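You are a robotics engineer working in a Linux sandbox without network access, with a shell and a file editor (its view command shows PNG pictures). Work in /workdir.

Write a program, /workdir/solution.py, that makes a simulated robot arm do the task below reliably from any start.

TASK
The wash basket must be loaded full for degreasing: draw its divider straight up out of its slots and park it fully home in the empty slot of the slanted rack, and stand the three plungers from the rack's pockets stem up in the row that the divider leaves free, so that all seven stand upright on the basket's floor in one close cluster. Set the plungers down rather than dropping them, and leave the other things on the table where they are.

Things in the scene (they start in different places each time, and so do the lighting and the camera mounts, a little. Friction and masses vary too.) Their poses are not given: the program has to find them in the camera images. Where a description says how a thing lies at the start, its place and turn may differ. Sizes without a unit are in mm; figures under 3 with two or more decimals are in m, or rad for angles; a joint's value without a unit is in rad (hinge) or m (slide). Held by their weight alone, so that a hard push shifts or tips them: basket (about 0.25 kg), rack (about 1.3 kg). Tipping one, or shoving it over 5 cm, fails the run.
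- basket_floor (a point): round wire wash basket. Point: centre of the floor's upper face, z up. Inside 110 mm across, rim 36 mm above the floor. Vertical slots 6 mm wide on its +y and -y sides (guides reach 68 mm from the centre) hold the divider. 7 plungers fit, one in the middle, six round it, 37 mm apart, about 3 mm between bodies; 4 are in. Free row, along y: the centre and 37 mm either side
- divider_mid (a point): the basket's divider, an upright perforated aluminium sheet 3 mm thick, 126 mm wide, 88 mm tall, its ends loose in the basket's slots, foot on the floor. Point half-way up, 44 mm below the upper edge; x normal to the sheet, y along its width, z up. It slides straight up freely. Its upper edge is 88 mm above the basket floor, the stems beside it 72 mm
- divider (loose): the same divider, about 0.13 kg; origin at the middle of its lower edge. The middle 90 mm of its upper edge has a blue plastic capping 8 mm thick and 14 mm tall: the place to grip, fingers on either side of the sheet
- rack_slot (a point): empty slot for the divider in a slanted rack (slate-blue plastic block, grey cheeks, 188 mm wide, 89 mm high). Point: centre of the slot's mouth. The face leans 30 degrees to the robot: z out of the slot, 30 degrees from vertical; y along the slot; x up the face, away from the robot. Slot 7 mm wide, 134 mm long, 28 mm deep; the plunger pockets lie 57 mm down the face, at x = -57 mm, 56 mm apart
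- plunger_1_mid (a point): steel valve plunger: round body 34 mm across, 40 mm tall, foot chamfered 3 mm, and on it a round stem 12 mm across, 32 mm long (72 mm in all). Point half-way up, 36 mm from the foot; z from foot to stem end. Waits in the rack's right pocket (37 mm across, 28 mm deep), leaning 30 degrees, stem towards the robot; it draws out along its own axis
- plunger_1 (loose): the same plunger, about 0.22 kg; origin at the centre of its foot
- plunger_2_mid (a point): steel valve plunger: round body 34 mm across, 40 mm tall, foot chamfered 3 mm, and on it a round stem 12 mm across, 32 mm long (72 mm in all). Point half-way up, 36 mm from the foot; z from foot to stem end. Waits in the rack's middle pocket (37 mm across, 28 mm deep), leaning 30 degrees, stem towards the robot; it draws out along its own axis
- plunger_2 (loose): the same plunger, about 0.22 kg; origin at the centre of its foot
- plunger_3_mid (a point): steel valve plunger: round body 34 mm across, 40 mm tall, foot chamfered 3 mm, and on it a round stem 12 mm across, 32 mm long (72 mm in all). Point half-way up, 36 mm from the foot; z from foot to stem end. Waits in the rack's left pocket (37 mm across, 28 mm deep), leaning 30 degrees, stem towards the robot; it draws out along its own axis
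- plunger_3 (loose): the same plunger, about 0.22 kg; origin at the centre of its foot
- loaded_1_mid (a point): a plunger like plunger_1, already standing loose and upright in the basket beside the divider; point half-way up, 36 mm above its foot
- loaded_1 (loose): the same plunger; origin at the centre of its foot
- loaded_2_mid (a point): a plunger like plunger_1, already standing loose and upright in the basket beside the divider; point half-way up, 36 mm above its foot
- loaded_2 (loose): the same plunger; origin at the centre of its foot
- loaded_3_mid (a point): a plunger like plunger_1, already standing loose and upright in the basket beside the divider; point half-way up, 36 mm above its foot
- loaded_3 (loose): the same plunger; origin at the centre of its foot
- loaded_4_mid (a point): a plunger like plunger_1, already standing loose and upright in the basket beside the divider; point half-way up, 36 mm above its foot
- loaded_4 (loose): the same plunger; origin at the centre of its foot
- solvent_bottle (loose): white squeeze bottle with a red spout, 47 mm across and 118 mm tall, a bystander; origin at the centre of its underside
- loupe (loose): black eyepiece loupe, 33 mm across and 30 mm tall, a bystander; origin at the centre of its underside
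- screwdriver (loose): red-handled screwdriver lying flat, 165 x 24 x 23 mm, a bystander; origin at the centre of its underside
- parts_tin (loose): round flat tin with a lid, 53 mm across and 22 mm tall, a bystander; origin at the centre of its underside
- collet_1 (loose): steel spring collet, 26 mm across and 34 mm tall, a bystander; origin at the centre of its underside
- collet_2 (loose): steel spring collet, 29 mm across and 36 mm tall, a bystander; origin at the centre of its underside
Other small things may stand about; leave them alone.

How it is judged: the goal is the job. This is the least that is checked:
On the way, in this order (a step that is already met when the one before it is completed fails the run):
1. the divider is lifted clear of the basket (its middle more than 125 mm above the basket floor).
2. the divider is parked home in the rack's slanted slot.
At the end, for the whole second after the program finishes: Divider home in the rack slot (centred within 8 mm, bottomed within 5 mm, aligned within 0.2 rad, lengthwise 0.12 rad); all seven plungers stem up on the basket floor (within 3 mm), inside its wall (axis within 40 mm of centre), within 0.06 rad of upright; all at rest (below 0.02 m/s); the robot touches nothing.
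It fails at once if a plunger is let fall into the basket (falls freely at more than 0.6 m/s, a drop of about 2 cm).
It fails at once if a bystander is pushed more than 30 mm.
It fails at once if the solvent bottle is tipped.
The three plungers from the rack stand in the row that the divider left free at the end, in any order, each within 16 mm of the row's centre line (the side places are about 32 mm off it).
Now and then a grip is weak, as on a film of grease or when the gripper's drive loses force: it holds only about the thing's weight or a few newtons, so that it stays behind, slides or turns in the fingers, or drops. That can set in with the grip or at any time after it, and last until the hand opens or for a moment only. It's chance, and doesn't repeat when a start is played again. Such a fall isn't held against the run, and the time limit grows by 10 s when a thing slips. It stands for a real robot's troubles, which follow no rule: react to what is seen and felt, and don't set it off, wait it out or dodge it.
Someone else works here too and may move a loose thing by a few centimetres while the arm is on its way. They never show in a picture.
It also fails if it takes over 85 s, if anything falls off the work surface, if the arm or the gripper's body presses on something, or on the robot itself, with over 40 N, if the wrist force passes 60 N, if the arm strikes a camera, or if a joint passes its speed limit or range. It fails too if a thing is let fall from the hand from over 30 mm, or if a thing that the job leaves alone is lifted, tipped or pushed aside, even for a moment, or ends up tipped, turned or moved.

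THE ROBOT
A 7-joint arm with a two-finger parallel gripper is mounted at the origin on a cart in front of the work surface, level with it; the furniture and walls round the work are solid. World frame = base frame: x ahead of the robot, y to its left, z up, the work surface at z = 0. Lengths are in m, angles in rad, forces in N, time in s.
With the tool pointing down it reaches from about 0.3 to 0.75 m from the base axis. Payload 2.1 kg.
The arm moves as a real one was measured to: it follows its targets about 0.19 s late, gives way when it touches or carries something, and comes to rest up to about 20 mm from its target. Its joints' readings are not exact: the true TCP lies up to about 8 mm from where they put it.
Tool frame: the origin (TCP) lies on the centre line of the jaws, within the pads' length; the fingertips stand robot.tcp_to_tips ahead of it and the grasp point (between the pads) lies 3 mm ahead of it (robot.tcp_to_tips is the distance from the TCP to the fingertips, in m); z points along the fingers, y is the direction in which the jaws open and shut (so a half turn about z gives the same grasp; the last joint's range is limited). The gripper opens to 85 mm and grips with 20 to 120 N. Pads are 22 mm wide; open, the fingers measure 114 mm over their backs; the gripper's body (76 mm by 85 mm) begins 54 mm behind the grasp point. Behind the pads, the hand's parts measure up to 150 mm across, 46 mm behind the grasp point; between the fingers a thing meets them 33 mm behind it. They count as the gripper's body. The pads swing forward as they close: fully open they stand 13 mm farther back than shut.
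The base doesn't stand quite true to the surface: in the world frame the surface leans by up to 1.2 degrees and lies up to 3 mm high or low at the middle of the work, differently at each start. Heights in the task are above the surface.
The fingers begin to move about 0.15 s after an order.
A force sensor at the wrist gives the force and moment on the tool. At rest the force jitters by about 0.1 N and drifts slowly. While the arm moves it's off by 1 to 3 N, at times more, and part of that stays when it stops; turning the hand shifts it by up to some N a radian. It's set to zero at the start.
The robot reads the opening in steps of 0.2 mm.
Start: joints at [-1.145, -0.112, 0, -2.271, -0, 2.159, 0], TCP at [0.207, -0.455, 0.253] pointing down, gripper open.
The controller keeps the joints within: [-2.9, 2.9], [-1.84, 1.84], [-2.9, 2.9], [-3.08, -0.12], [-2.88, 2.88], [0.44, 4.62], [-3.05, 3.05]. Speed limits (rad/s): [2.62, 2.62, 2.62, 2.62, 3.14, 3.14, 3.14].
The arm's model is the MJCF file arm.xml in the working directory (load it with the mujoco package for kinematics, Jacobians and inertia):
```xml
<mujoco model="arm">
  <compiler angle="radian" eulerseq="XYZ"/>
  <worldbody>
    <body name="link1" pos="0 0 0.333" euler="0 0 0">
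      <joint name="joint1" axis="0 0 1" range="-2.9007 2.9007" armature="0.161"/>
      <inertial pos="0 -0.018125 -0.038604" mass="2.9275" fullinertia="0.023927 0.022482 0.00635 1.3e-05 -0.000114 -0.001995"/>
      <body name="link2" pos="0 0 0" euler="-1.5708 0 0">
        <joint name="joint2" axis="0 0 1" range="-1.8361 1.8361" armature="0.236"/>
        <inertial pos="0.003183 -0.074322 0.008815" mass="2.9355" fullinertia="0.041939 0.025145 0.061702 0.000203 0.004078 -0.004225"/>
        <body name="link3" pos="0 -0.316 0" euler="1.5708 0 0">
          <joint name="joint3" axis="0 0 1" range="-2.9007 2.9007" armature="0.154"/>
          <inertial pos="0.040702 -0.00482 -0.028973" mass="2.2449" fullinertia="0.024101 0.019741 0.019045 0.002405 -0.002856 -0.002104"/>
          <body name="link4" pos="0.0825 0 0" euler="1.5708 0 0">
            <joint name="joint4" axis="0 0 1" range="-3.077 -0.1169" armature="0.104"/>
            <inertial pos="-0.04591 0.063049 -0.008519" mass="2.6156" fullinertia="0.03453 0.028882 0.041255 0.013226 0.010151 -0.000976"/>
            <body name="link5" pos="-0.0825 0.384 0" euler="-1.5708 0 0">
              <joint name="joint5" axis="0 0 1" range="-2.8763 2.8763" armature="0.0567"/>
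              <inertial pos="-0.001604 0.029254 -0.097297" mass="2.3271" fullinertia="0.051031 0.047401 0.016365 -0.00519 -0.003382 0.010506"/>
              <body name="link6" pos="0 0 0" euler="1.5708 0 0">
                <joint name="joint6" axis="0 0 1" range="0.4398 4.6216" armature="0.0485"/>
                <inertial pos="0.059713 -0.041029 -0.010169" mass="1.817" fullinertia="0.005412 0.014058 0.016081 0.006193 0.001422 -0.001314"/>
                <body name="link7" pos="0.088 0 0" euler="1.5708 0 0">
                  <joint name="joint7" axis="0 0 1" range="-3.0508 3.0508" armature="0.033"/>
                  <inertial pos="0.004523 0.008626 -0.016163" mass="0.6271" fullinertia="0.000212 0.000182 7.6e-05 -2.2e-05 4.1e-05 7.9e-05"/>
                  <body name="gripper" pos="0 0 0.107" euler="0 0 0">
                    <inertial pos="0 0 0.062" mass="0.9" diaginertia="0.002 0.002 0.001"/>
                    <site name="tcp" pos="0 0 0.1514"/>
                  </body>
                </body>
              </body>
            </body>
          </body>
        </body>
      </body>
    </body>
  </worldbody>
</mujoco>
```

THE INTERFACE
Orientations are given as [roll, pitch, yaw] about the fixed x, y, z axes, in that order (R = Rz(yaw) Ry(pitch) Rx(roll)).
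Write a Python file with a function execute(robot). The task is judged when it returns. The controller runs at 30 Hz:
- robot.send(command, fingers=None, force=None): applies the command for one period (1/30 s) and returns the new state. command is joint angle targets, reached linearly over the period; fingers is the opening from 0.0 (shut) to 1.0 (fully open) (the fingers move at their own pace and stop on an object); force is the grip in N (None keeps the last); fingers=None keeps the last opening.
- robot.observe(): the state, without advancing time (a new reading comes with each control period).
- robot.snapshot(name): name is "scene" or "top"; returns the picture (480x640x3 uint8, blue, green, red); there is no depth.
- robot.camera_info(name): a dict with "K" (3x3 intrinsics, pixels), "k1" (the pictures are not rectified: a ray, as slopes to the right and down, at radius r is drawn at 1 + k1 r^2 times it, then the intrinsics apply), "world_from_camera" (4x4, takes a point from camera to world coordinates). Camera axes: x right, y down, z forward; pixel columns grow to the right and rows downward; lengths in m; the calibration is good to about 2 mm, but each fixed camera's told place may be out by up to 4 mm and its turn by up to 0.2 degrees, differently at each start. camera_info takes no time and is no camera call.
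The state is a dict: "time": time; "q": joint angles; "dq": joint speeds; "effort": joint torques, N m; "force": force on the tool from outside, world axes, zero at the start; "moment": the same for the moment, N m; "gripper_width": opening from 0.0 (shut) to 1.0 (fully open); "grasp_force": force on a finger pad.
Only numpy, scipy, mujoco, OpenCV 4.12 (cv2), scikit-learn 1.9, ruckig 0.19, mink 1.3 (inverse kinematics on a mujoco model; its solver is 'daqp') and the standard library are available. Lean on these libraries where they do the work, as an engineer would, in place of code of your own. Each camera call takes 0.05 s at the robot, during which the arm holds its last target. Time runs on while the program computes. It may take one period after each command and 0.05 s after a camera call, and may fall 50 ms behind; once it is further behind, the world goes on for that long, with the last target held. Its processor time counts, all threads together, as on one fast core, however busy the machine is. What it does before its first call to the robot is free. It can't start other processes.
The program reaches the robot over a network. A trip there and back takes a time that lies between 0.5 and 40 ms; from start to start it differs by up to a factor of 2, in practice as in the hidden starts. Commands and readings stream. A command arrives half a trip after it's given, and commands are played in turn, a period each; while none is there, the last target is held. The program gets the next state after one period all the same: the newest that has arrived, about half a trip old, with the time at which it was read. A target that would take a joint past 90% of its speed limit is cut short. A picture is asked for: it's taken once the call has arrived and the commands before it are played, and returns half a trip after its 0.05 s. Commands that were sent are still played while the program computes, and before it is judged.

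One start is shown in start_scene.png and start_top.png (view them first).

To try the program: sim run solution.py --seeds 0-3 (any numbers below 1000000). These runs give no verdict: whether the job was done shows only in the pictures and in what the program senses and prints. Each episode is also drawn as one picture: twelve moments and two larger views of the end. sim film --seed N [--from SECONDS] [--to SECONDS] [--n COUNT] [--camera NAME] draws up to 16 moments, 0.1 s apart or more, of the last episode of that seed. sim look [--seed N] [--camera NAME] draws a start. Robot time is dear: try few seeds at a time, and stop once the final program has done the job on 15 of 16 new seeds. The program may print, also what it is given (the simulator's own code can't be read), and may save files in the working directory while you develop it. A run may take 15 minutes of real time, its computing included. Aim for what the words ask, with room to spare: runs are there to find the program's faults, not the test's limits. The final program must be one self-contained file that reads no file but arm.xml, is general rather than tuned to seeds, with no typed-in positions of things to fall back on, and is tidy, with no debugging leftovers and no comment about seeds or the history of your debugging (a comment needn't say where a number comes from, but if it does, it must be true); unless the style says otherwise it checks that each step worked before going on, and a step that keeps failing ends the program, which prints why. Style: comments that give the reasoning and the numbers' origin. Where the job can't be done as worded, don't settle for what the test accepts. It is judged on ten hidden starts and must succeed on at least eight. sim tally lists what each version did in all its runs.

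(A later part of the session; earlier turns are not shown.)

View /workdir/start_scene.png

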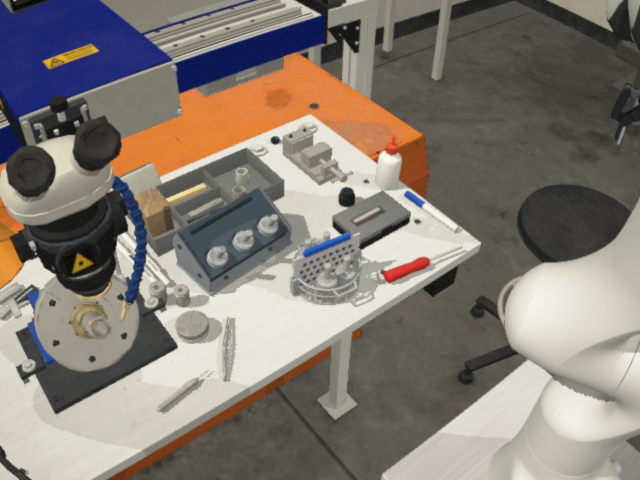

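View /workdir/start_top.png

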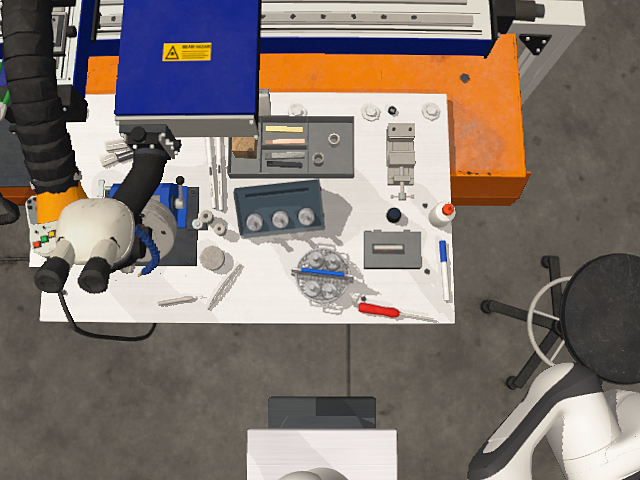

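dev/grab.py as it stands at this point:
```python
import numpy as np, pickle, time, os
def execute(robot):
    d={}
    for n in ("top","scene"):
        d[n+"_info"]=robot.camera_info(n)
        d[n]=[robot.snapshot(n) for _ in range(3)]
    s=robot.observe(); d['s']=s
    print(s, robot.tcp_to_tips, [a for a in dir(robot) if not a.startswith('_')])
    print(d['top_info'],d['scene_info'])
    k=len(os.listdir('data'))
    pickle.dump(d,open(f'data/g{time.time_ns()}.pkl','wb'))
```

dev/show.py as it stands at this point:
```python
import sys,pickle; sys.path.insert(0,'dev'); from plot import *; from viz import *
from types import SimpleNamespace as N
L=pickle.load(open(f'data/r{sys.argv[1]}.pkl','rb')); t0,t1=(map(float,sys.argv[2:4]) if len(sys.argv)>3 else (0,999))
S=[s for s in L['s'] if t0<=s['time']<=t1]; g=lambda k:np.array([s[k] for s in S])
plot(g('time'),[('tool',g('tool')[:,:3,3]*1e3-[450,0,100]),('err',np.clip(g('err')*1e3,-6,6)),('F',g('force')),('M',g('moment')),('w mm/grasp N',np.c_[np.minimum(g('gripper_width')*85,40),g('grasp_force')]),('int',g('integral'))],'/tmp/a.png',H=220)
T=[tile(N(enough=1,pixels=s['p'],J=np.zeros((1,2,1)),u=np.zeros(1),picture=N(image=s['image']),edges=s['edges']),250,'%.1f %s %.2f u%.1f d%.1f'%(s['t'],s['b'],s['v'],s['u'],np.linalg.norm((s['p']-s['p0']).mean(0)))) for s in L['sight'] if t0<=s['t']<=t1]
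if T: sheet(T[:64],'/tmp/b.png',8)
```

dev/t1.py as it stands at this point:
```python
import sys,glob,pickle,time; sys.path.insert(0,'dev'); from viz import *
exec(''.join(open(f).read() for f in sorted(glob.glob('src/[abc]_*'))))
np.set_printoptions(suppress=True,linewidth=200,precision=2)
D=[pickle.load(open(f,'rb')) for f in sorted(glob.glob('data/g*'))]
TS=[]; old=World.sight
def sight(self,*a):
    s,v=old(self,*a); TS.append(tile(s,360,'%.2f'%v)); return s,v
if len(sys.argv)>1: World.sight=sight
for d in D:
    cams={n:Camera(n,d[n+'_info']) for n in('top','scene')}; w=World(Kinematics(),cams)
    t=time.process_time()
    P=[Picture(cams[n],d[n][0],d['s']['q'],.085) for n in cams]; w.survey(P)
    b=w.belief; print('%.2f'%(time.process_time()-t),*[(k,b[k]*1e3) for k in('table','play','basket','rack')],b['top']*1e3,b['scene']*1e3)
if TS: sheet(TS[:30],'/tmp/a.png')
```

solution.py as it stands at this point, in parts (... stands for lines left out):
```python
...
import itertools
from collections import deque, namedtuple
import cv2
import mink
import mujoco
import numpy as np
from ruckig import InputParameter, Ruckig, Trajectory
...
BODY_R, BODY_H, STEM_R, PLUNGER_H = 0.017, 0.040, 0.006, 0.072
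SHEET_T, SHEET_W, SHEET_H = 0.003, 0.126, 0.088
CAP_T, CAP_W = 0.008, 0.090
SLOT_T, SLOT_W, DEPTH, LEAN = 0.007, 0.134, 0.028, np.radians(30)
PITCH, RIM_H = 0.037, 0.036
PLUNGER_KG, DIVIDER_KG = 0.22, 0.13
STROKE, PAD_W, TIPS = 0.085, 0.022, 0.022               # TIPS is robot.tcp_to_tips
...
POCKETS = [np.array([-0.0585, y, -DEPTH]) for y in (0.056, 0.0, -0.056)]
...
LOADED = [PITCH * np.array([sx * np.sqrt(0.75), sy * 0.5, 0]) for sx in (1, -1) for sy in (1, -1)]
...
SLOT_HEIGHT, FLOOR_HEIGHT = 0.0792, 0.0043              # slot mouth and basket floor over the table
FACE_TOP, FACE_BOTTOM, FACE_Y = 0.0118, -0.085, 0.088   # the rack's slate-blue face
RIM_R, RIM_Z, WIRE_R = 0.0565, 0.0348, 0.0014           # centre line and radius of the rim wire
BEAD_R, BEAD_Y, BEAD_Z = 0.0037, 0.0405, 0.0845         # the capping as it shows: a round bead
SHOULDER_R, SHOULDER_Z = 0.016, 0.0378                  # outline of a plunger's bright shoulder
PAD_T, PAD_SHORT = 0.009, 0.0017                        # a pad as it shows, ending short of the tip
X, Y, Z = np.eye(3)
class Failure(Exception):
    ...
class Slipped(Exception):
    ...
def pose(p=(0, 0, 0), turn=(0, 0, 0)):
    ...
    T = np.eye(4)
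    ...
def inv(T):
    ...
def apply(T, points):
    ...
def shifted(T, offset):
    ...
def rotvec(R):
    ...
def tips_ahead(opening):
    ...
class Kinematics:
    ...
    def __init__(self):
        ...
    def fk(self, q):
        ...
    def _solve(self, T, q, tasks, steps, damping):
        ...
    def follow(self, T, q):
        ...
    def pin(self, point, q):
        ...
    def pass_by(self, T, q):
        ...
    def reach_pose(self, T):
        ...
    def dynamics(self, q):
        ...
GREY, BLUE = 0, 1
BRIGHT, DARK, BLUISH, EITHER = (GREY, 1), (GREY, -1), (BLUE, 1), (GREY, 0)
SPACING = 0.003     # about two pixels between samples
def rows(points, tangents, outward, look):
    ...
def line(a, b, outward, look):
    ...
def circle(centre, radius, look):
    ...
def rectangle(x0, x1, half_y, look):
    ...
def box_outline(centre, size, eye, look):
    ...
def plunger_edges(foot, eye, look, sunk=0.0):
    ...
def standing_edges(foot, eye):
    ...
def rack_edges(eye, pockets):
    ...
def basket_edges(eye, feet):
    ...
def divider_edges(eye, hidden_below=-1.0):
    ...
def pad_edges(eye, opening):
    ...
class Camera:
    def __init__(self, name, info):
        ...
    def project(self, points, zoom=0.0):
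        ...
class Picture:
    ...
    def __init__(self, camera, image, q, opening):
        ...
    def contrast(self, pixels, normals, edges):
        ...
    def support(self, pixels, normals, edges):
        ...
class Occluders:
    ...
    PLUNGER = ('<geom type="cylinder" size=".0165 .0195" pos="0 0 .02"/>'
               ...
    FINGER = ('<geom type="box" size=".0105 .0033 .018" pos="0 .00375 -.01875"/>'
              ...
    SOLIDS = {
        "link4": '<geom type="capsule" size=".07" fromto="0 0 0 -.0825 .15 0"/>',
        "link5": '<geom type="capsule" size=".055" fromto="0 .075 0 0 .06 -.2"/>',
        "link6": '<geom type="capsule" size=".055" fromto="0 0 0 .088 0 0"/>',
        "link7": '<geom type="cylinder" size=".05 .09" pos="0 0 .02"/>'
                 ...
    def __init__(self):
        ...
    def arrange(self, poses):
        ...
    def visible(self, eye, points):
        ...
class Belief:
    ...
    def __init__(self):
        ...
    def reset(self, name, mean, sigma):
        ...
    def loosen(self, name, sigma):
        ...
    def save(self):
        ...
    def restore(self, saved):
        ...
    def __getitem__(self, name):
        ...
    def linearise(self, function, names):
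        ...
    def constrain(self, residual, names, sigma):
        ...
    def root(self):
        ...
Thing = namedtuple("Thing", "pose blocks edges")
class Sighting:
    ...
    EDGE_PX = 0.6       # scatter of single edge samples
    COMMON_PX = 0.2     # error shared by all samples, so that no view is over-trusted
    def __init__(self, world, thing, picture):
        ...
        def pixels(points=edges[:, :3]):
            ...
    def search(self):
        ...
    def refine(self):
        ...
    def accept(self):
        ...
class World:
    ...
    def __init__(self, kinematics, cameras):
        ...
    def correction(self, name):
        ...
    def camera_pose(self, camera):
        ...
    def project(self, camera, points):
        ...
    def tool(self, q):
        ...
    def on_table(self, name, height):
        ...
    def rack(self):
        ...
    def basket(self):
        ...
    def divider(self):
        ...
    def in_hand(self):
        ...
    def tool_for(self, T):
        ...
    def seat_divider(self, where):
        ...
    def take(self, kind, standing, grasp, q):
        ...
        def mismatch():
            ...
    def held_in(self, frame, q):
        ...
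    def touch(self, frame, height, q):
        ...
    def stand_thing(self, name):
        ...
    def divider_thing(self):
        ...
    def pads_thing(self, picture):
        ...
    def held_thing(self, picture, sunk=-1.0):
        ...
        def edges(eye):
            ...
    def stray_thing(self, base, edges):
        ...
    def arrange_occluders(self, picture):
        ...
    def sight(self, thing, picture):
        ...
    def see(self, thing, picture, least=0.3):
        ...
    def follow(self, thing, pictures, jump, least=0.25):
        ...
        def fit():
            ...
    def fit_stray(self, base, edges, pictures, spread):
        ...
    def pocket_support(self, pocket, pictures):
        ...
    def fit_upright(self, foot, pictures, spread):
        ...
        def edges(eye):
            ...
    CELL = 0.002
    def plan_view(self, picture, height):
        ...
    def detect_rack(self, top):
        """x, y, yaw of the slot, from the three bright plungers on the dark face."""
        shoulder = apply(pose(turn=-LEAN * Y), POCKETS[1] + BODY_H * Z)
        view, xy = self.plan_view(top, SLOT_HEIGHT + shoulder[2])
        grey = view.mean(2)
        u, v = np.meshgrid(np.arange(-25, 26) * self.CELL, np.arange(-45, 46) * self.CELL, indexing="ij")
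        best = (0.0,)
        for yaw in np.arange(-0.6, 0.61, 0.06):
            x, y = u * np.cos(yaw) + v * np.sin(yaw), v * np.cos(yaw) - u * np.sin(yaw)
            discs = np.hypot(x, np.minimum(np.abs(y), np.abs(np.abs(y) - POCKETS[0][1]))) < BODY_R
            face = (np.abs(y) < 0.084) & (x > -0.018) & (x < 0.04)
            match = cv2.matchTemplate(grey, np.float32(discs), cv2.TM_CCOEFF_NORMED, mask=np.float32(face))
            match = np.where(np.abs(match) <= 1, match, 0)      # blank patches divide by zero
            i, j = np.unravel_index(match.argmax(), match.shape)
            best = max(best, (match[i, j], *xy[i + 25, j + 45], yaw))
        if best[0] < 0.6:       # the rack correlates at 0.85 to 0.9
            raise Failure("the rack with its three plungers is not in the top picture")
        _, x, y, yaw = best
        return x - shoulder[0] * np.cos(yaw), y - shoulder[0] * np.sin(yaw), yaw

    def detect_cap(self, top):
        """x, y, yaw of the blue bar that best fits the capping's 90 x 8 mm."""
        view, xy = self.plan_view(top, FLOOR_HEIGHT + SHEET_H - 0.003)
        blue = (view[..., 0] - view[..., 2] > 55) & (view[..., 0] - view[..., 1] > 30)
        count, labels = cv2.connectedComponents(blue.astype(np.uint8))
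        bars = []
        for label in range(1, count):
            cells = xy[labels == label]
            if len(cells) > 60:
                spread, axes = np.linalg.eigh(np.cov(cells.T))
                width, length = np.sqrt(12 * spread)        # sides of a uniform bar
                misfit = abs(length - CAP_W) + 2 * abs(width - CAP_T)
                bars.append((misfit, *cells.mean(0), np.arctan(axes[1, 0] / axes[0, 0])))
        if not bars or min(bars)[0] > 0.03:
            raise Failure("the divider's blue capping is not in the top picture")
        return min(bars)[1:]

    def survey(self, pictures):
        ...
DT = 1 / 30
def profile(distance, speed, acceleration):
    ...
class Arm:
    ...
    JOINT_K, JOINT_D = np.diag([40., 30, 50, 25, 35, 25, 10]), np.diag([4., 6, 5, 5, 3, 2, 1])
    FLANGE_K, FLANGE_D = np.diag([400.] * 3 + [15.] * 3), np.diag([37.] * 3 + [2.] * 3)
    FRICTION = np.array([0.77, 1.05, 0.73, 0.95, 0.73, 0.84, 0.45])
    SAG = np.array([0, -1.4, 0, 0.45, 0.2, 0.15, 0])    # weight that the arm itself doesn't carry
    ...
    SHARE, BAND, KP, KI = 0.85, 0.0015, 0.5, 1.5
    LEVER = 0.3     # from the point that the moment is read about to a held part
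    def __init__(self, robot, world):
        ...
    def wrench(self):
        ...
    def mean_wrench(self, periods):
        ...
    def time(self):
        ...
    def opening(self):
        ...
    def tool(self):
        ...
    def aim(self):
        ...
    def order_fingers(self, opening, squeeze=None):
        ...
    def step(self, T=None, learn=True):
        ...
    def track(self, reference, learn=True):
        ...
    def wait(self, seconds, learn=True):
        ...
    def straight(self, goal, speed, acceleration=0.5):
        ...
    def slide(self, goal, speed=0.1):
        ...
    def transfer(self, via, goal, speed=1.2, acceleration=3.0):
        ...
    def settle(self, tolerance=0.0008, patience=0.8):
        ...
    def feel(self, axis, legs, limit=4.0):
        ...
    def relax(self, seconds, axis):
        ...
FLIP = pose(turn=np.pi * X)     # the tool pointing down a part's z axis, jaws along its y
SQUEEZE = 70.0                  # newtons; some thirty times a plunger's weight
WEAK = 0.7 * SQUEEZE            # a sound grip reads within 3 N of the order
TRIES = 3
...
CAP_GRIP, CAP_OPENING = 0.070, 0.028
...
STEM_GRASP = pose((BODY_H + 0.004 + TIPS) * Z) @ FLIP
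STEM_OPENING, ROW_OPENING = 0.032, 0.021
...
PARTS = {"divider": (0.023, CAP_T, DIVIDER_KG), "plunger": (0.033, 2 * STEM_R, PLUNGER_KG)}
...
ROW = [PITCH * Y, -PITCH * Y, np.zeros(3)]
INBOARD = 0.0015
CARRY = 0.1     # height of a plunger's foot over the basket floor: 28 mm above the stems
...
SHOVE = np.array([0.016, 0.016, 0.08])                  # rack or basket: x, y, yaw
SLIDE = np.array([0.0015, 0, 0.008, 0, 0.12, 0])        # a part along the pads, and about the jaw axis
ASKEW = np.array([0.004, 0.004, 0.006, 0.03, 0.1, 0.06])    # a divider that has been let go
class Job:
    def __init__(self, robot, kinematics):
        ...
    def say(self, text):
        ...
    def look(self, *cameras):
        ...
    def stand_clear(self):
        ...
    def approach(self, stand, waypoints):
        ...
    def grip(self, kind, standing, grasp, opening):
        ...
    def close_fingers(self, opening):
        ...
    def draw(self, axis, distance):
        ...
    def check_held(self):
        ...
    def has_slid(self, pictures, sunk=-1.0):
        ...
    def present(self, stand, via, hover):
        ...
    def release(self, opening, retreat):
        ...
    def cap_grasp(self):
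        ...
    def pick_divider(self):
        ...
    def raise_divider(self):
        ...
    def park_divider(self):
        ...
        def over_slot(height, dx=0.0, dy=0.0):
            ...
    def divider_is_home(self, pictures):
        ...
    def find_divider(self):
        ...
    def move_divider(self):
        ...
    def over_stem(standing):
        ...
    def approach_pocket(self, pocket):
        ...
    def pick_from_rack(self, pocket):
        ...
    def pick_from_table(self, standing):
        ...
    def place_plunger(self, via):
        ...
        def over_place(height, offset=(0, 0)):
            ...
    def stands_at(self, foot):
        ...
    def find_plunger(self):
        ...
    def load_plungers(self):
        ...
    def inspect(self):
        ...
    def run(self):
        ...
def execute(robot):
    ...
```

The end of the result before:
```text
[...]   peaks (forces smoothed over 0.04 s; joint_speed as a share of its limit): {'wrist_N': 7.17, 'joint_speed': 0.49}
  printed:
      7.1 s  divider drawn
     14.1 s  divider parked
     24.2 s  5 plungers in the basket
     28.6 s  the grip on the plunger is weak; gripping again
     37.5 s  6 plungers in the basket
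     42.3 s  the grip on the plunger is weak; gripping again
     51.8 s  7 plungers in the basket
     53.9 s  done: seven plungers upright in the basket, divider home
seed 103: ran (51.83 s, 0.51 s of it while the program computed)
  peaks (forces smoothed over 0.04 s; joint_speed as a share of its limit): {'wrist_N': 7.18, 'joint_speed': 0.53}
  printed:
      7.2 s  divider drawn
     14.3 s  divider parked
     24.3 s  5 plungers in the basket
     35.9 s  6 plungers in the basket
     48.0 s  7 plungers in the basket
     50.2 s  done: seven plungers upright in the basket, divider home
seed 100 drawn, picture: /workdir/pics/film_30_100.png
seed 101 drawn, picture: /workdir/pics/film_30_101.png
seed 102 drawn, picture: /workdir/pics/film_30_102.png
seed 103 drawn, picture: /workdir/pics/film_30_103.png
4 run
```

```bash
cd /workdir; sim run solution.py --seeds 104-109
```

```text
seed 104: ran (53.3 s, 0.4 s of it while the program computed)
  peaks (forces smoothed over 0.04 s; joint_speed as a share of its limit): {'wrist_N': 7.1, 'joint_speed': 0.49}
  printed:
      6.9 s  divider drawn
     15.0 s  divider parked
     19.9 s  the plunger has shifted in the fingers
     26.2 s  5 plungers in the basket
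     37.6 s  6 plungers in the basket
     49.5 s  7 plungers in the basket
     51.7 s  done: seven plungers upright in the basket, divider home
seed 105: ran (53.18 s, 0.4 s of it while the program computed)
  peaks (forces smoothed over 0.04 s; joint_speed as a share of its limit): {'wrist_N': 7.04, 'joint_speed': 0.47}
  printed:
      7.2 s  divider drawn
     16.1 s  divider parked
     26.3 s  5 plungers in the basket
     37.8 s  6 plungers in the basket
     49.4 s  7 plungers in the basket
     51.6 s  done: seven plungers upright in the basket, divider home
seed 106: ran (53.5 s, 0.51 s of it while the program computed)
  peaks (forces smoothed over 0.04 s; joint_speed as a share of its limit): {'wrist_N': 7.28, 'joint_speed': 0.49}
  printed:
      5.5 s  the grip on the divider is weak; gripping again
      8.5 s  divider drawn
     15.7 s  divider parked
     25.6 s  5 plungers in the basket
     37.3 s  6 plungers in the basket
     49.7 s  7 plungers in the basket
     51.9 s  done: seven plungers upright in the basket, divider home
seed 107: ran (53.54 s, 0.53 s of it while the program computed)
  peaks (forces smoothed over 0.04 s; joint_speed as a share of its limit): {'wrist_N': 7.03, 'joint_speed': 0.58}
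  printed:
      7.0 s  divider drawn
     15.2 s  divider parked
     25.4 s  5 plungers in the basket
     37.3 s  6 plungers in the basket
     49.7 s  7 plungers in the basket
     51.9 s  done: seven plungers upright in the basket, divider home
seed 108: ran (51.96 s, 0.58 s of it while the program computed)
  peaks (forces smoothed over 0.04 s; joint_speed as a share of its limit): {'wrist_N': 7.05, 'joint_speed': 0.55}
  printed:
      7.0 s  divider drawn
     14.8 s  divider parked
     24.7 s  5 plungers in the basket
     35.8 s  6 plungers in the basket
     48.1 s  7 plungers in the basket
     50.3 s  done: seven plungers upright in the basket, divider home
seed 109: ran (53.38 s, 0.5 s of it while the program computed)
  peaks (forces smoothed over 0.04 s; joint_speed as a share of its limit): {'wrist_N': 7.05, 'joint_speed': 0.55}
  printed:
      7.0 s  divider drawn
     15.2 s  divider parked
     25.0 s  5 plungers in the basket
     36.5 s  6 plungers in the basket
     40.9 s  the grip on the plunger is weak; gripping again
     49.6 s  7 plungers in the basket
     51.8 s  done: seven plungers upright in the basket, divider home
seed 104 drawn, picture: /workdir/pics/film_36_104.png
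seed 105 drawn, picture: /workdir/pics/film_36_105.png
seed 106 drawn, picture: /workdir/pics/film_36_106.png
seed 107 drawn, picture: /workdir/pics/film_36_107.png
seed 108 drawn, picture: /workdir/pics/film_36_108.png
seed 109 drawn, picture: /workdir/pics/film_36_109.png
6 run
```

```bash
cd /workdir; sim run solution.py --seeds 110-115; sim tally | tail -8; python - <<'E'
import cv2,glob,numpy as np
T=[];S=[]
for k in range(100,116):
    im=cv2.imread(sorted(glob.glob(f'pics/film_*_{k}.png'))[-1]); h=im[675:]
    a=cv2.resize(h[150:310,200:380],(270,240),interpolation=2); b=cv2.resize(h[160:335,790:990],(270,240),interpolation=2)
    t=np.hstack([a,b]); cv2.putText(t,str(k),(3,16),0,.6,(0,0,255),2); T.append(t)
cv2.imwrite('/tmp/a.png',np.vstack([np.hstack(T[i:i+4]) for i in range(0,16,4)]))
E
```

View /tmp/a.png

```text
seed 110: ran (50.99 s, 0.47 s of it while the program computed)
  peaks (forces smoothed over 0.04 s; joint_speed as a share of its limit): {'wrist_N': 7.25, 'joint_speed': 0.53}
  printed:
      6.8 s  divider drawn
     14.0 s  divider parked
     24.0 s  5 plungers in the basket
     35.4 s  6 plungers in the basket
     47.3 s  7 plungers in the basket
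     49.4 s  done: seven plungers upright in the basket, divider home
seed 111: ran (1.57 s, 0.15 s of it while the program computed)
  peaks (forces smoothed over 0.04 s; joint_speed as a share of its limit): {'wrist_N': 0.04, 'joint_speed': 0.0}
  printed:
      0.0 s  stopped: the rack with its three plungers is not in the top picture
seed 112: ran (56.38 s, 0.51 s of it while the program computed)
  peaks (forces smoothed over 0.04 s; joint_speed as a share of its limit): {'wrist_N': 7.15, 'joint_speed': 0.58}
  printed:
      7.2 s  the grip on the divider has sagged to 8 N
      7.2 s  divider drawn
     14.9 s  divider parked
     26.1 s  5 plungers in the basket
     31.2 s  the grip on the plunger is weak; gripping again
     40.7 s  6 plungers in the basket
     52.5 s  7 plungers in the basket
     54.7 s  done: seven plungers upright in the basket, divider home
seed 113: ran (52.85 s, 0.57 s of it while the program computed)
  peaks (forces smoothed over 0.04 s; joint_speed as a share of its limit): {'wrist_N': 7.29, 'joint_speed': 0.48}
  printed:
      7.0 s  divider drawn
     15.2 s  divider parked
     26.0 s  5 plungers in the basket
     37.9 s  6 plungers in the basket
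     49.1 s  7 plungers in the basket
     51.2 s  done: seven plungers upright in the basket, divider home
seed 114: ran (55.99 s, 0.39 s of it while the program computed)
  peaks (forces smoothed over 0.04 s; joint_speed as a share of its limit): {'wrist_N': 6.96, 'joint_speed': 0.58}
  printed:
      7.1 s  divider drawn
     14.8 s  divider parked
     25.3 s  5 plungers in the basket
     30.1 s  the grip on the plunger is weak; gripping again
     34.1 s  the grip on the plunger has sagged to 25 N
     39.9 s  6 plungers in the basket
     46.8 s  the grip on the plunger has sagged to 20 N
     52.1 s  7 plungers in the basket
     54.4 s  done: seven plungers upright in the basket, divider home
seed 115: ran (56.49 s, 0.52 s of it while the program computed)
  peaks (forces smoothed over 0.04 s; joint_speed as a share of its limit): {'wrist_N': 7.02, 'joint_speed': 0.45}
  printed:
      5.7 s  the grip on the divider is weak; gripping again
      8.6 s  divider drawn
     16.4 s  divider parked
     26.8 s  5 plungers in the basket
     34.0 s  the plunger has shifted in the fingers
     40.2 s  6 plungers in the basket
     52.6 s  7 plungers in the basket
     54.9 s  done: seven plungers upright in the basket, divider home
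seed 110 drawn, picture: /workdir/pics/film_42_110.png
seed 112 drawn, picture: /workdir/pics/film_42_112.png
seed 113 drawn, picture: /workdir/pics/film_42_113.png
seed 114 drawn, picture: /workdir/pics/film_42_114.png
seed 115 drawn, picture: /workdir/pics/film_42_115.png
6 run
version 5, dev/run.py: 4 runs, on seeds 8-11; peak wrist force 7 N, highest fall 0 mm, largest shift of a thing to be left alone 0 mm
version 6, dev/run1.py: 1 runs, on seeds 12; peak wrist force 6 N, highest fall 0 mm, largest shift of a thing to be left alone 0 mm
version 7, dev/run2.py: 1 runs, on seeds 13; peak wrist force 7 N, highest fall 8 mm, largest shift of a thing to be left alone 0 mm
version 8, dev/run3.py: 1 runs, on seeds 14; peak wrist force 6 N, highest fall 0 mm, largest shift of a thing to be left alone 0 mm
version 9, dev/run1.py: 1 runs, on seeds 15; peak wrist force 7 N, highest fall 0 mm, largest shift of a thing to be left alone 0 mm
version 10, dev/run2.py: 1 runs, on seeds 13; peak wrist force 19 N, highest fall 0 mm, largest shift of a thing to be left alone 0 mm
version 11, dev/run2.py: 1 runs, on seeds 16; peak wrist force 14 N, highest fall 47 mm, largest shift of a thing to be left alone 0 mm
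version 12, solution.py as it stands: 16 runs, on seeds 100-115; peak wrist force 12 N, highest fall 0 mm, largest shift of a thing to be left alone 0 mm
Traceback (most recent call last):
  File "<stdin>", line 4, in <module>
IndexError: list index out of range
```

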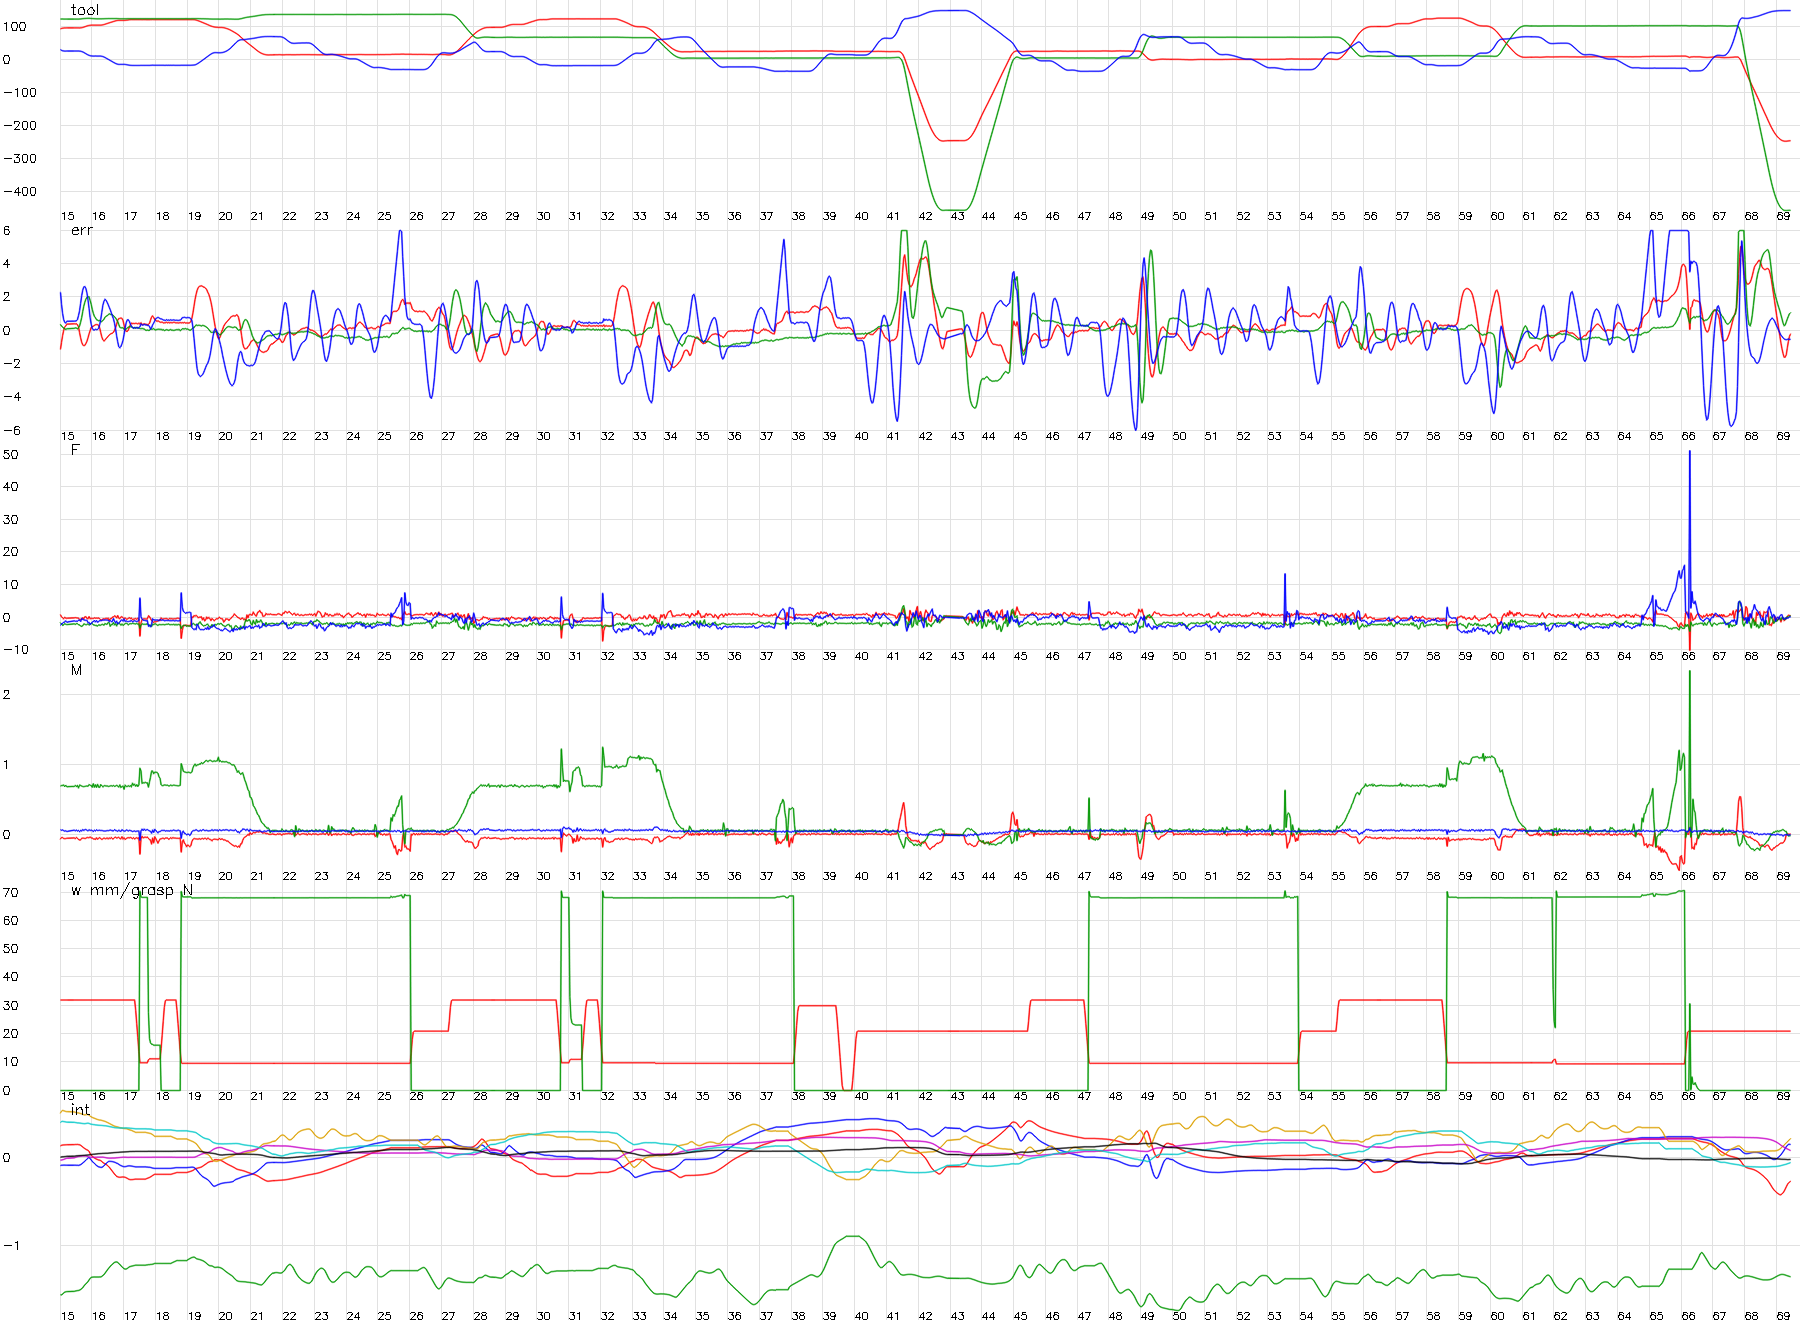

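```bash
cd /workdir; mv data/g*.pkl old/; sim run dev/grab.py --seeds 111 | head -1; python - <<'E'
import cv2,glob,numpy as np,pickle
d=pickle.load(open(glob.glob('data/g*')[0],'rb')); cv2.imwrite('/tmp/b.png',np.hstack([d['top'][0],d['scene'][0]]))
T=[]
for k in range(100,116):
    f=sorted(glob.glob(f'pics/film_*_{k}.png'))
    if not f: T.append(np.zeros((240,540,3),np.uint8)); continue
    h=cv2.imread(f[-1])[675:]
    a=cv2.resize(h[150:310,200:380],(270,240),interpolation=2); b=cv2.resize(h[160:335,790:990],(270,240),interpolation=2)
    t=np.hstack([a,b]); cv2.putText(t,str(k),(3,16),0,.6,(0,0,255),2); T.append(t)
cv2.imwrite('/tmp/a.png',np.vstack([np.hstack(T[i:i+4]) for i in range(0,16,4)]))
E
```

View /tmp/b.png

View /tmp/a.png

```text
seed 111: ran (1.68 s)
```

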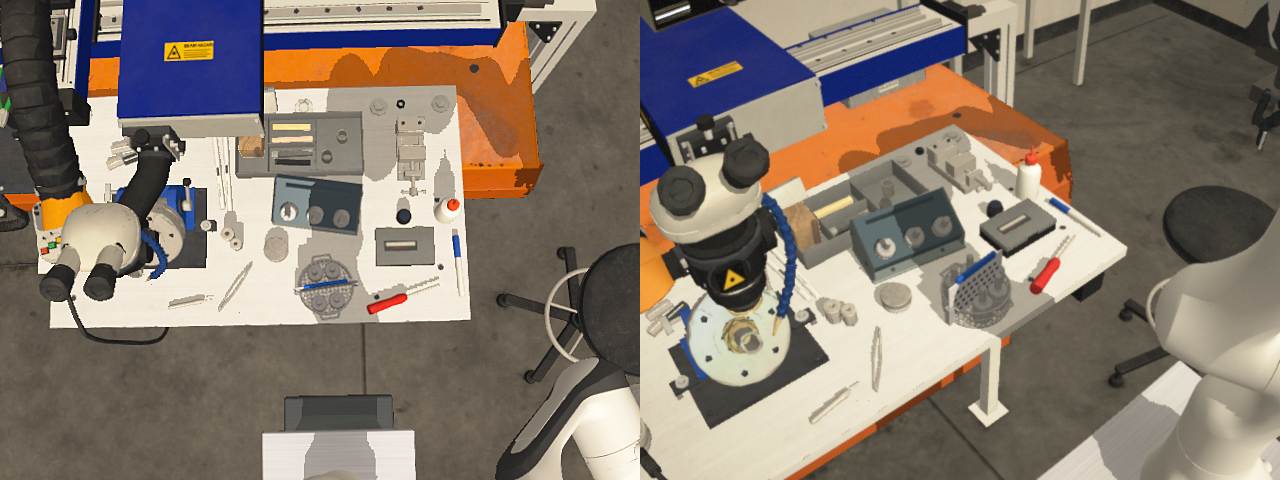

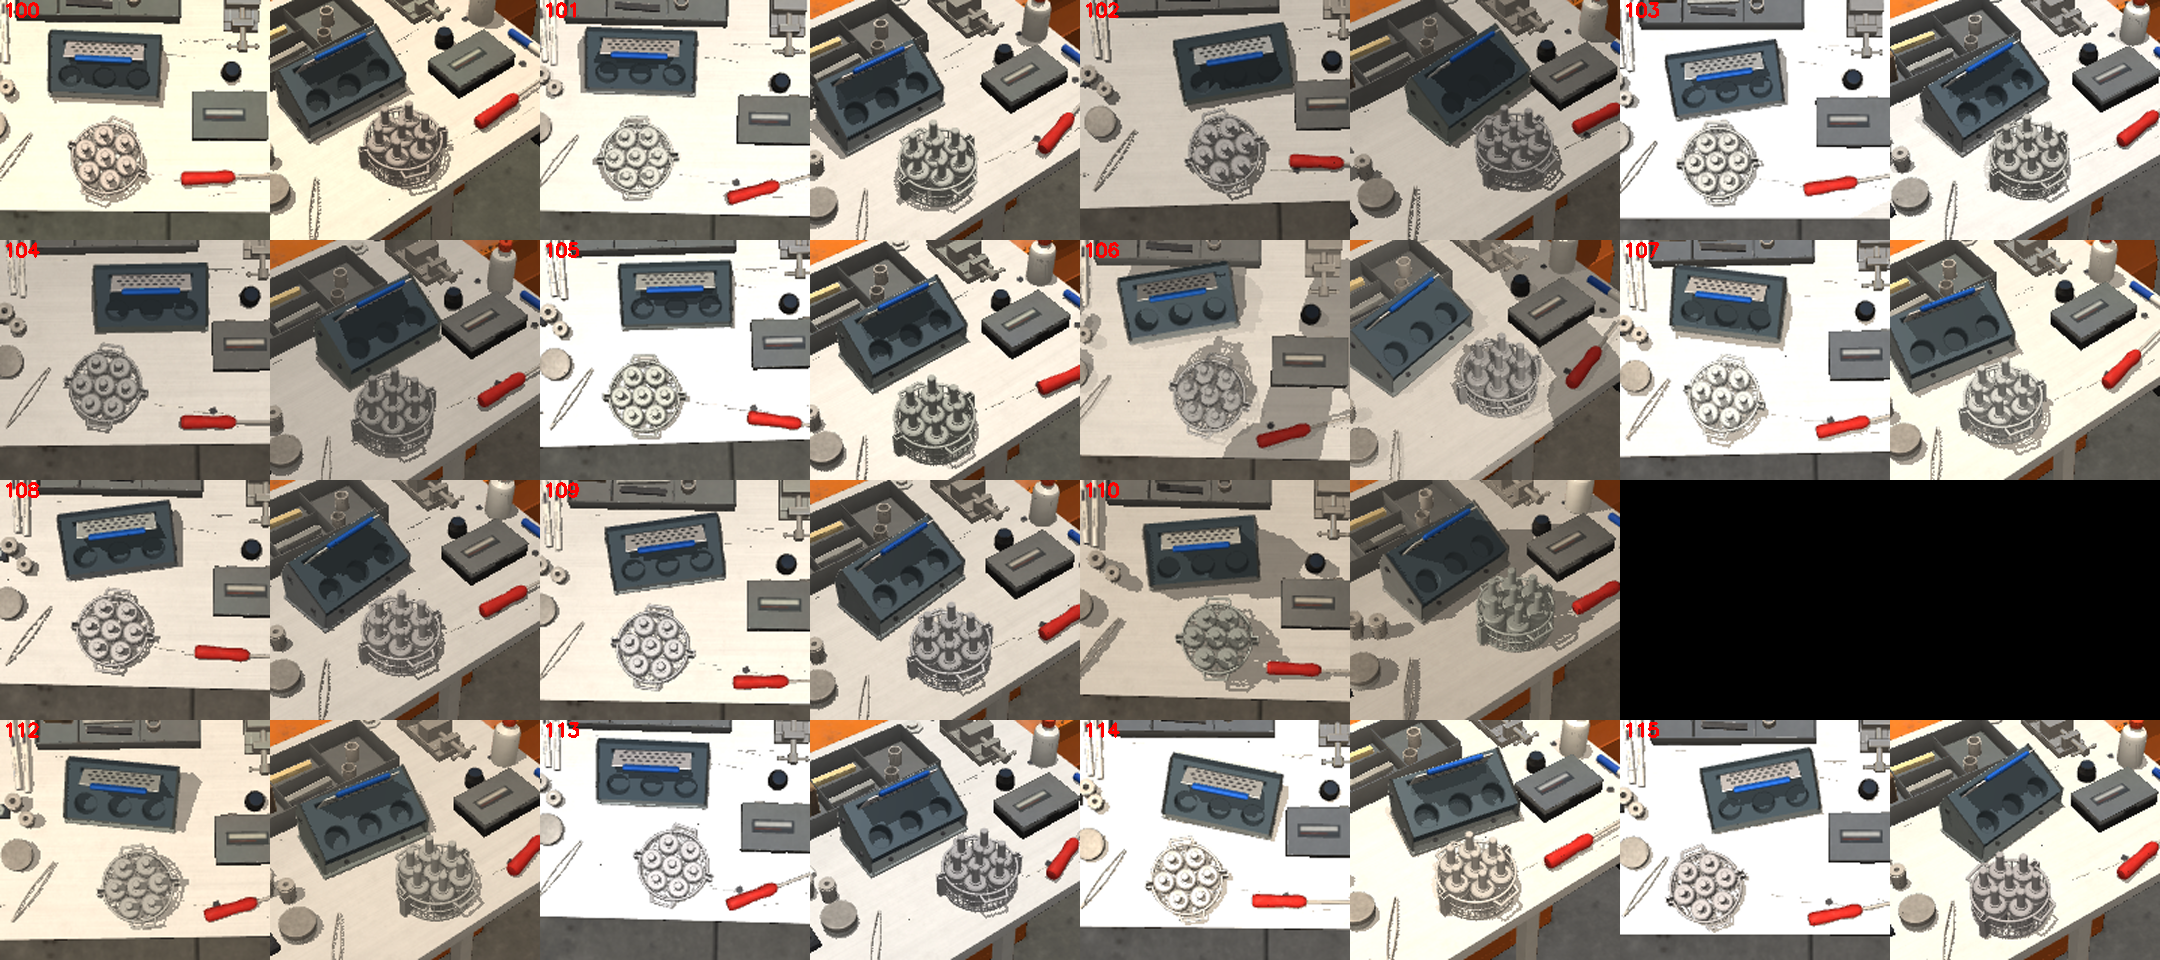

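```bash
cd /workdir; sim look --seed 200 --camera top; for s in $(seq 201 259); do echo $s; done | xargs -P4 -I{} sim look --seed {} --camera top >/dev/null; ls pics | grep -v film | head -3; ls pics | grep -vc film
cat > dev/t10.py <<'E'
import glob,pickle,sys
exec(''.join(open(f).read() for f in sorted(glob.glob('src/[abc]_*'))).replace("        if best[0] < 0","        self.sc=best[0]\n        if False and best[0] < 0").replace("        if not bars or","        self.bars=sorted(round(b[0],3) for b in bars)\n        if not bars or"))
np.set_printoptions(suppress=True,precision=2)
d=pickle.load(open(glob.glob('data/g*')[0],'rb')); I=d['top_info']
ims=[('111',d['top'][0],I)]+[(f[-12:],(e:=pickle.load(open(f,'rb')))['top'][0],e['top_info']) for f in glob.glob('old/g*')]+[(f[5:],cv2.imread(f),I) for f in sorted(glob.glob('pics/*')) if 'film' not in f]
for n,im,I in ims:
    c=Camera('top',I); w=World(Kinematics(),{'top':c}); p=Picture(c,im,d['s']['q'],.085); r=np.array(w.detect_rack(p))
    try: b=np.array(w.detect_cap(p))
    except Failure: b='FAIL'
    print(n,'%.2f'%w.sc,r,b,w.bars[:2])
E
python dev/t10.py | sort -k2 -n | head -12
```

```text
picture: /workdir/pics/look_2.png
look_10.png
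look_11.png
look_12.png
60
111 0.45 [ 0.53 -0.13 -0.  ] [0.45 0.02 0.13] [np.float64(0.003), np.float64(0.054)]
look_36.png 0.73 [ 0.66  0.06 -0.18] [ 0.47  0.04 -0.17] [np.float64(0.004), np.float64(0.054)]
look_7.png 0.77 [0.66 0.07 0.18] [ 0.48  0.09 -0.26] [np.float64(0.004), np.float64(0.055)]
look_33.png 0.80 [0.62 0.09 0.18] [ 0.45  0.1  -0.09] [np.float64(0.005), np.float64(0.017)]
look_37.png 0.80 [ 0.63  0.12 -0.18] [ 0.46  0.04 -0.37] [np.float64(0.005), np.float64(0.017)]
look_60.png 0.81 [ 0.67  0.03 -0.06] [ 0.49  0.11 -0.35] [np.float64(0.002), np.float64(0.058)]
look_50.png 0.83 [ 0.65  0.06 -0.18] [ 0.48  0.1  -0.09] [np.float64(0.004), np.float64(0.019)]
look_44.png 0.84 [ 0.68  0.07 -0.18] [ 0.5   0.05 -0.3 ] [np.float64(0.006), np.float64(0.02)]
look_5.png 0.84 [0.65 0.09 0.06] [ 0.47  0.08 -0.24] [np.float64(0.003), np.float64(0.057)]
look_6.png 0.84 [0.65 0.05 0.18] [ 0.48  0.04 -0.25] [np.float64(0.005), np.float64(0.031)]
89918585.pkl 0.85 [0.64 0.06 0.06] [ 0.46  0.08 -0.33] [np.float64(0.004), np.float64(0.02)]
look_14.png 0.85 [ 0.66  0.03 -0.12] [0.49 0.05 0.04] [np.float64(0.009), np.float64(0.019)]
<string>:709: RuntimeWarning: divide by zero encountered in scalar divide
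```

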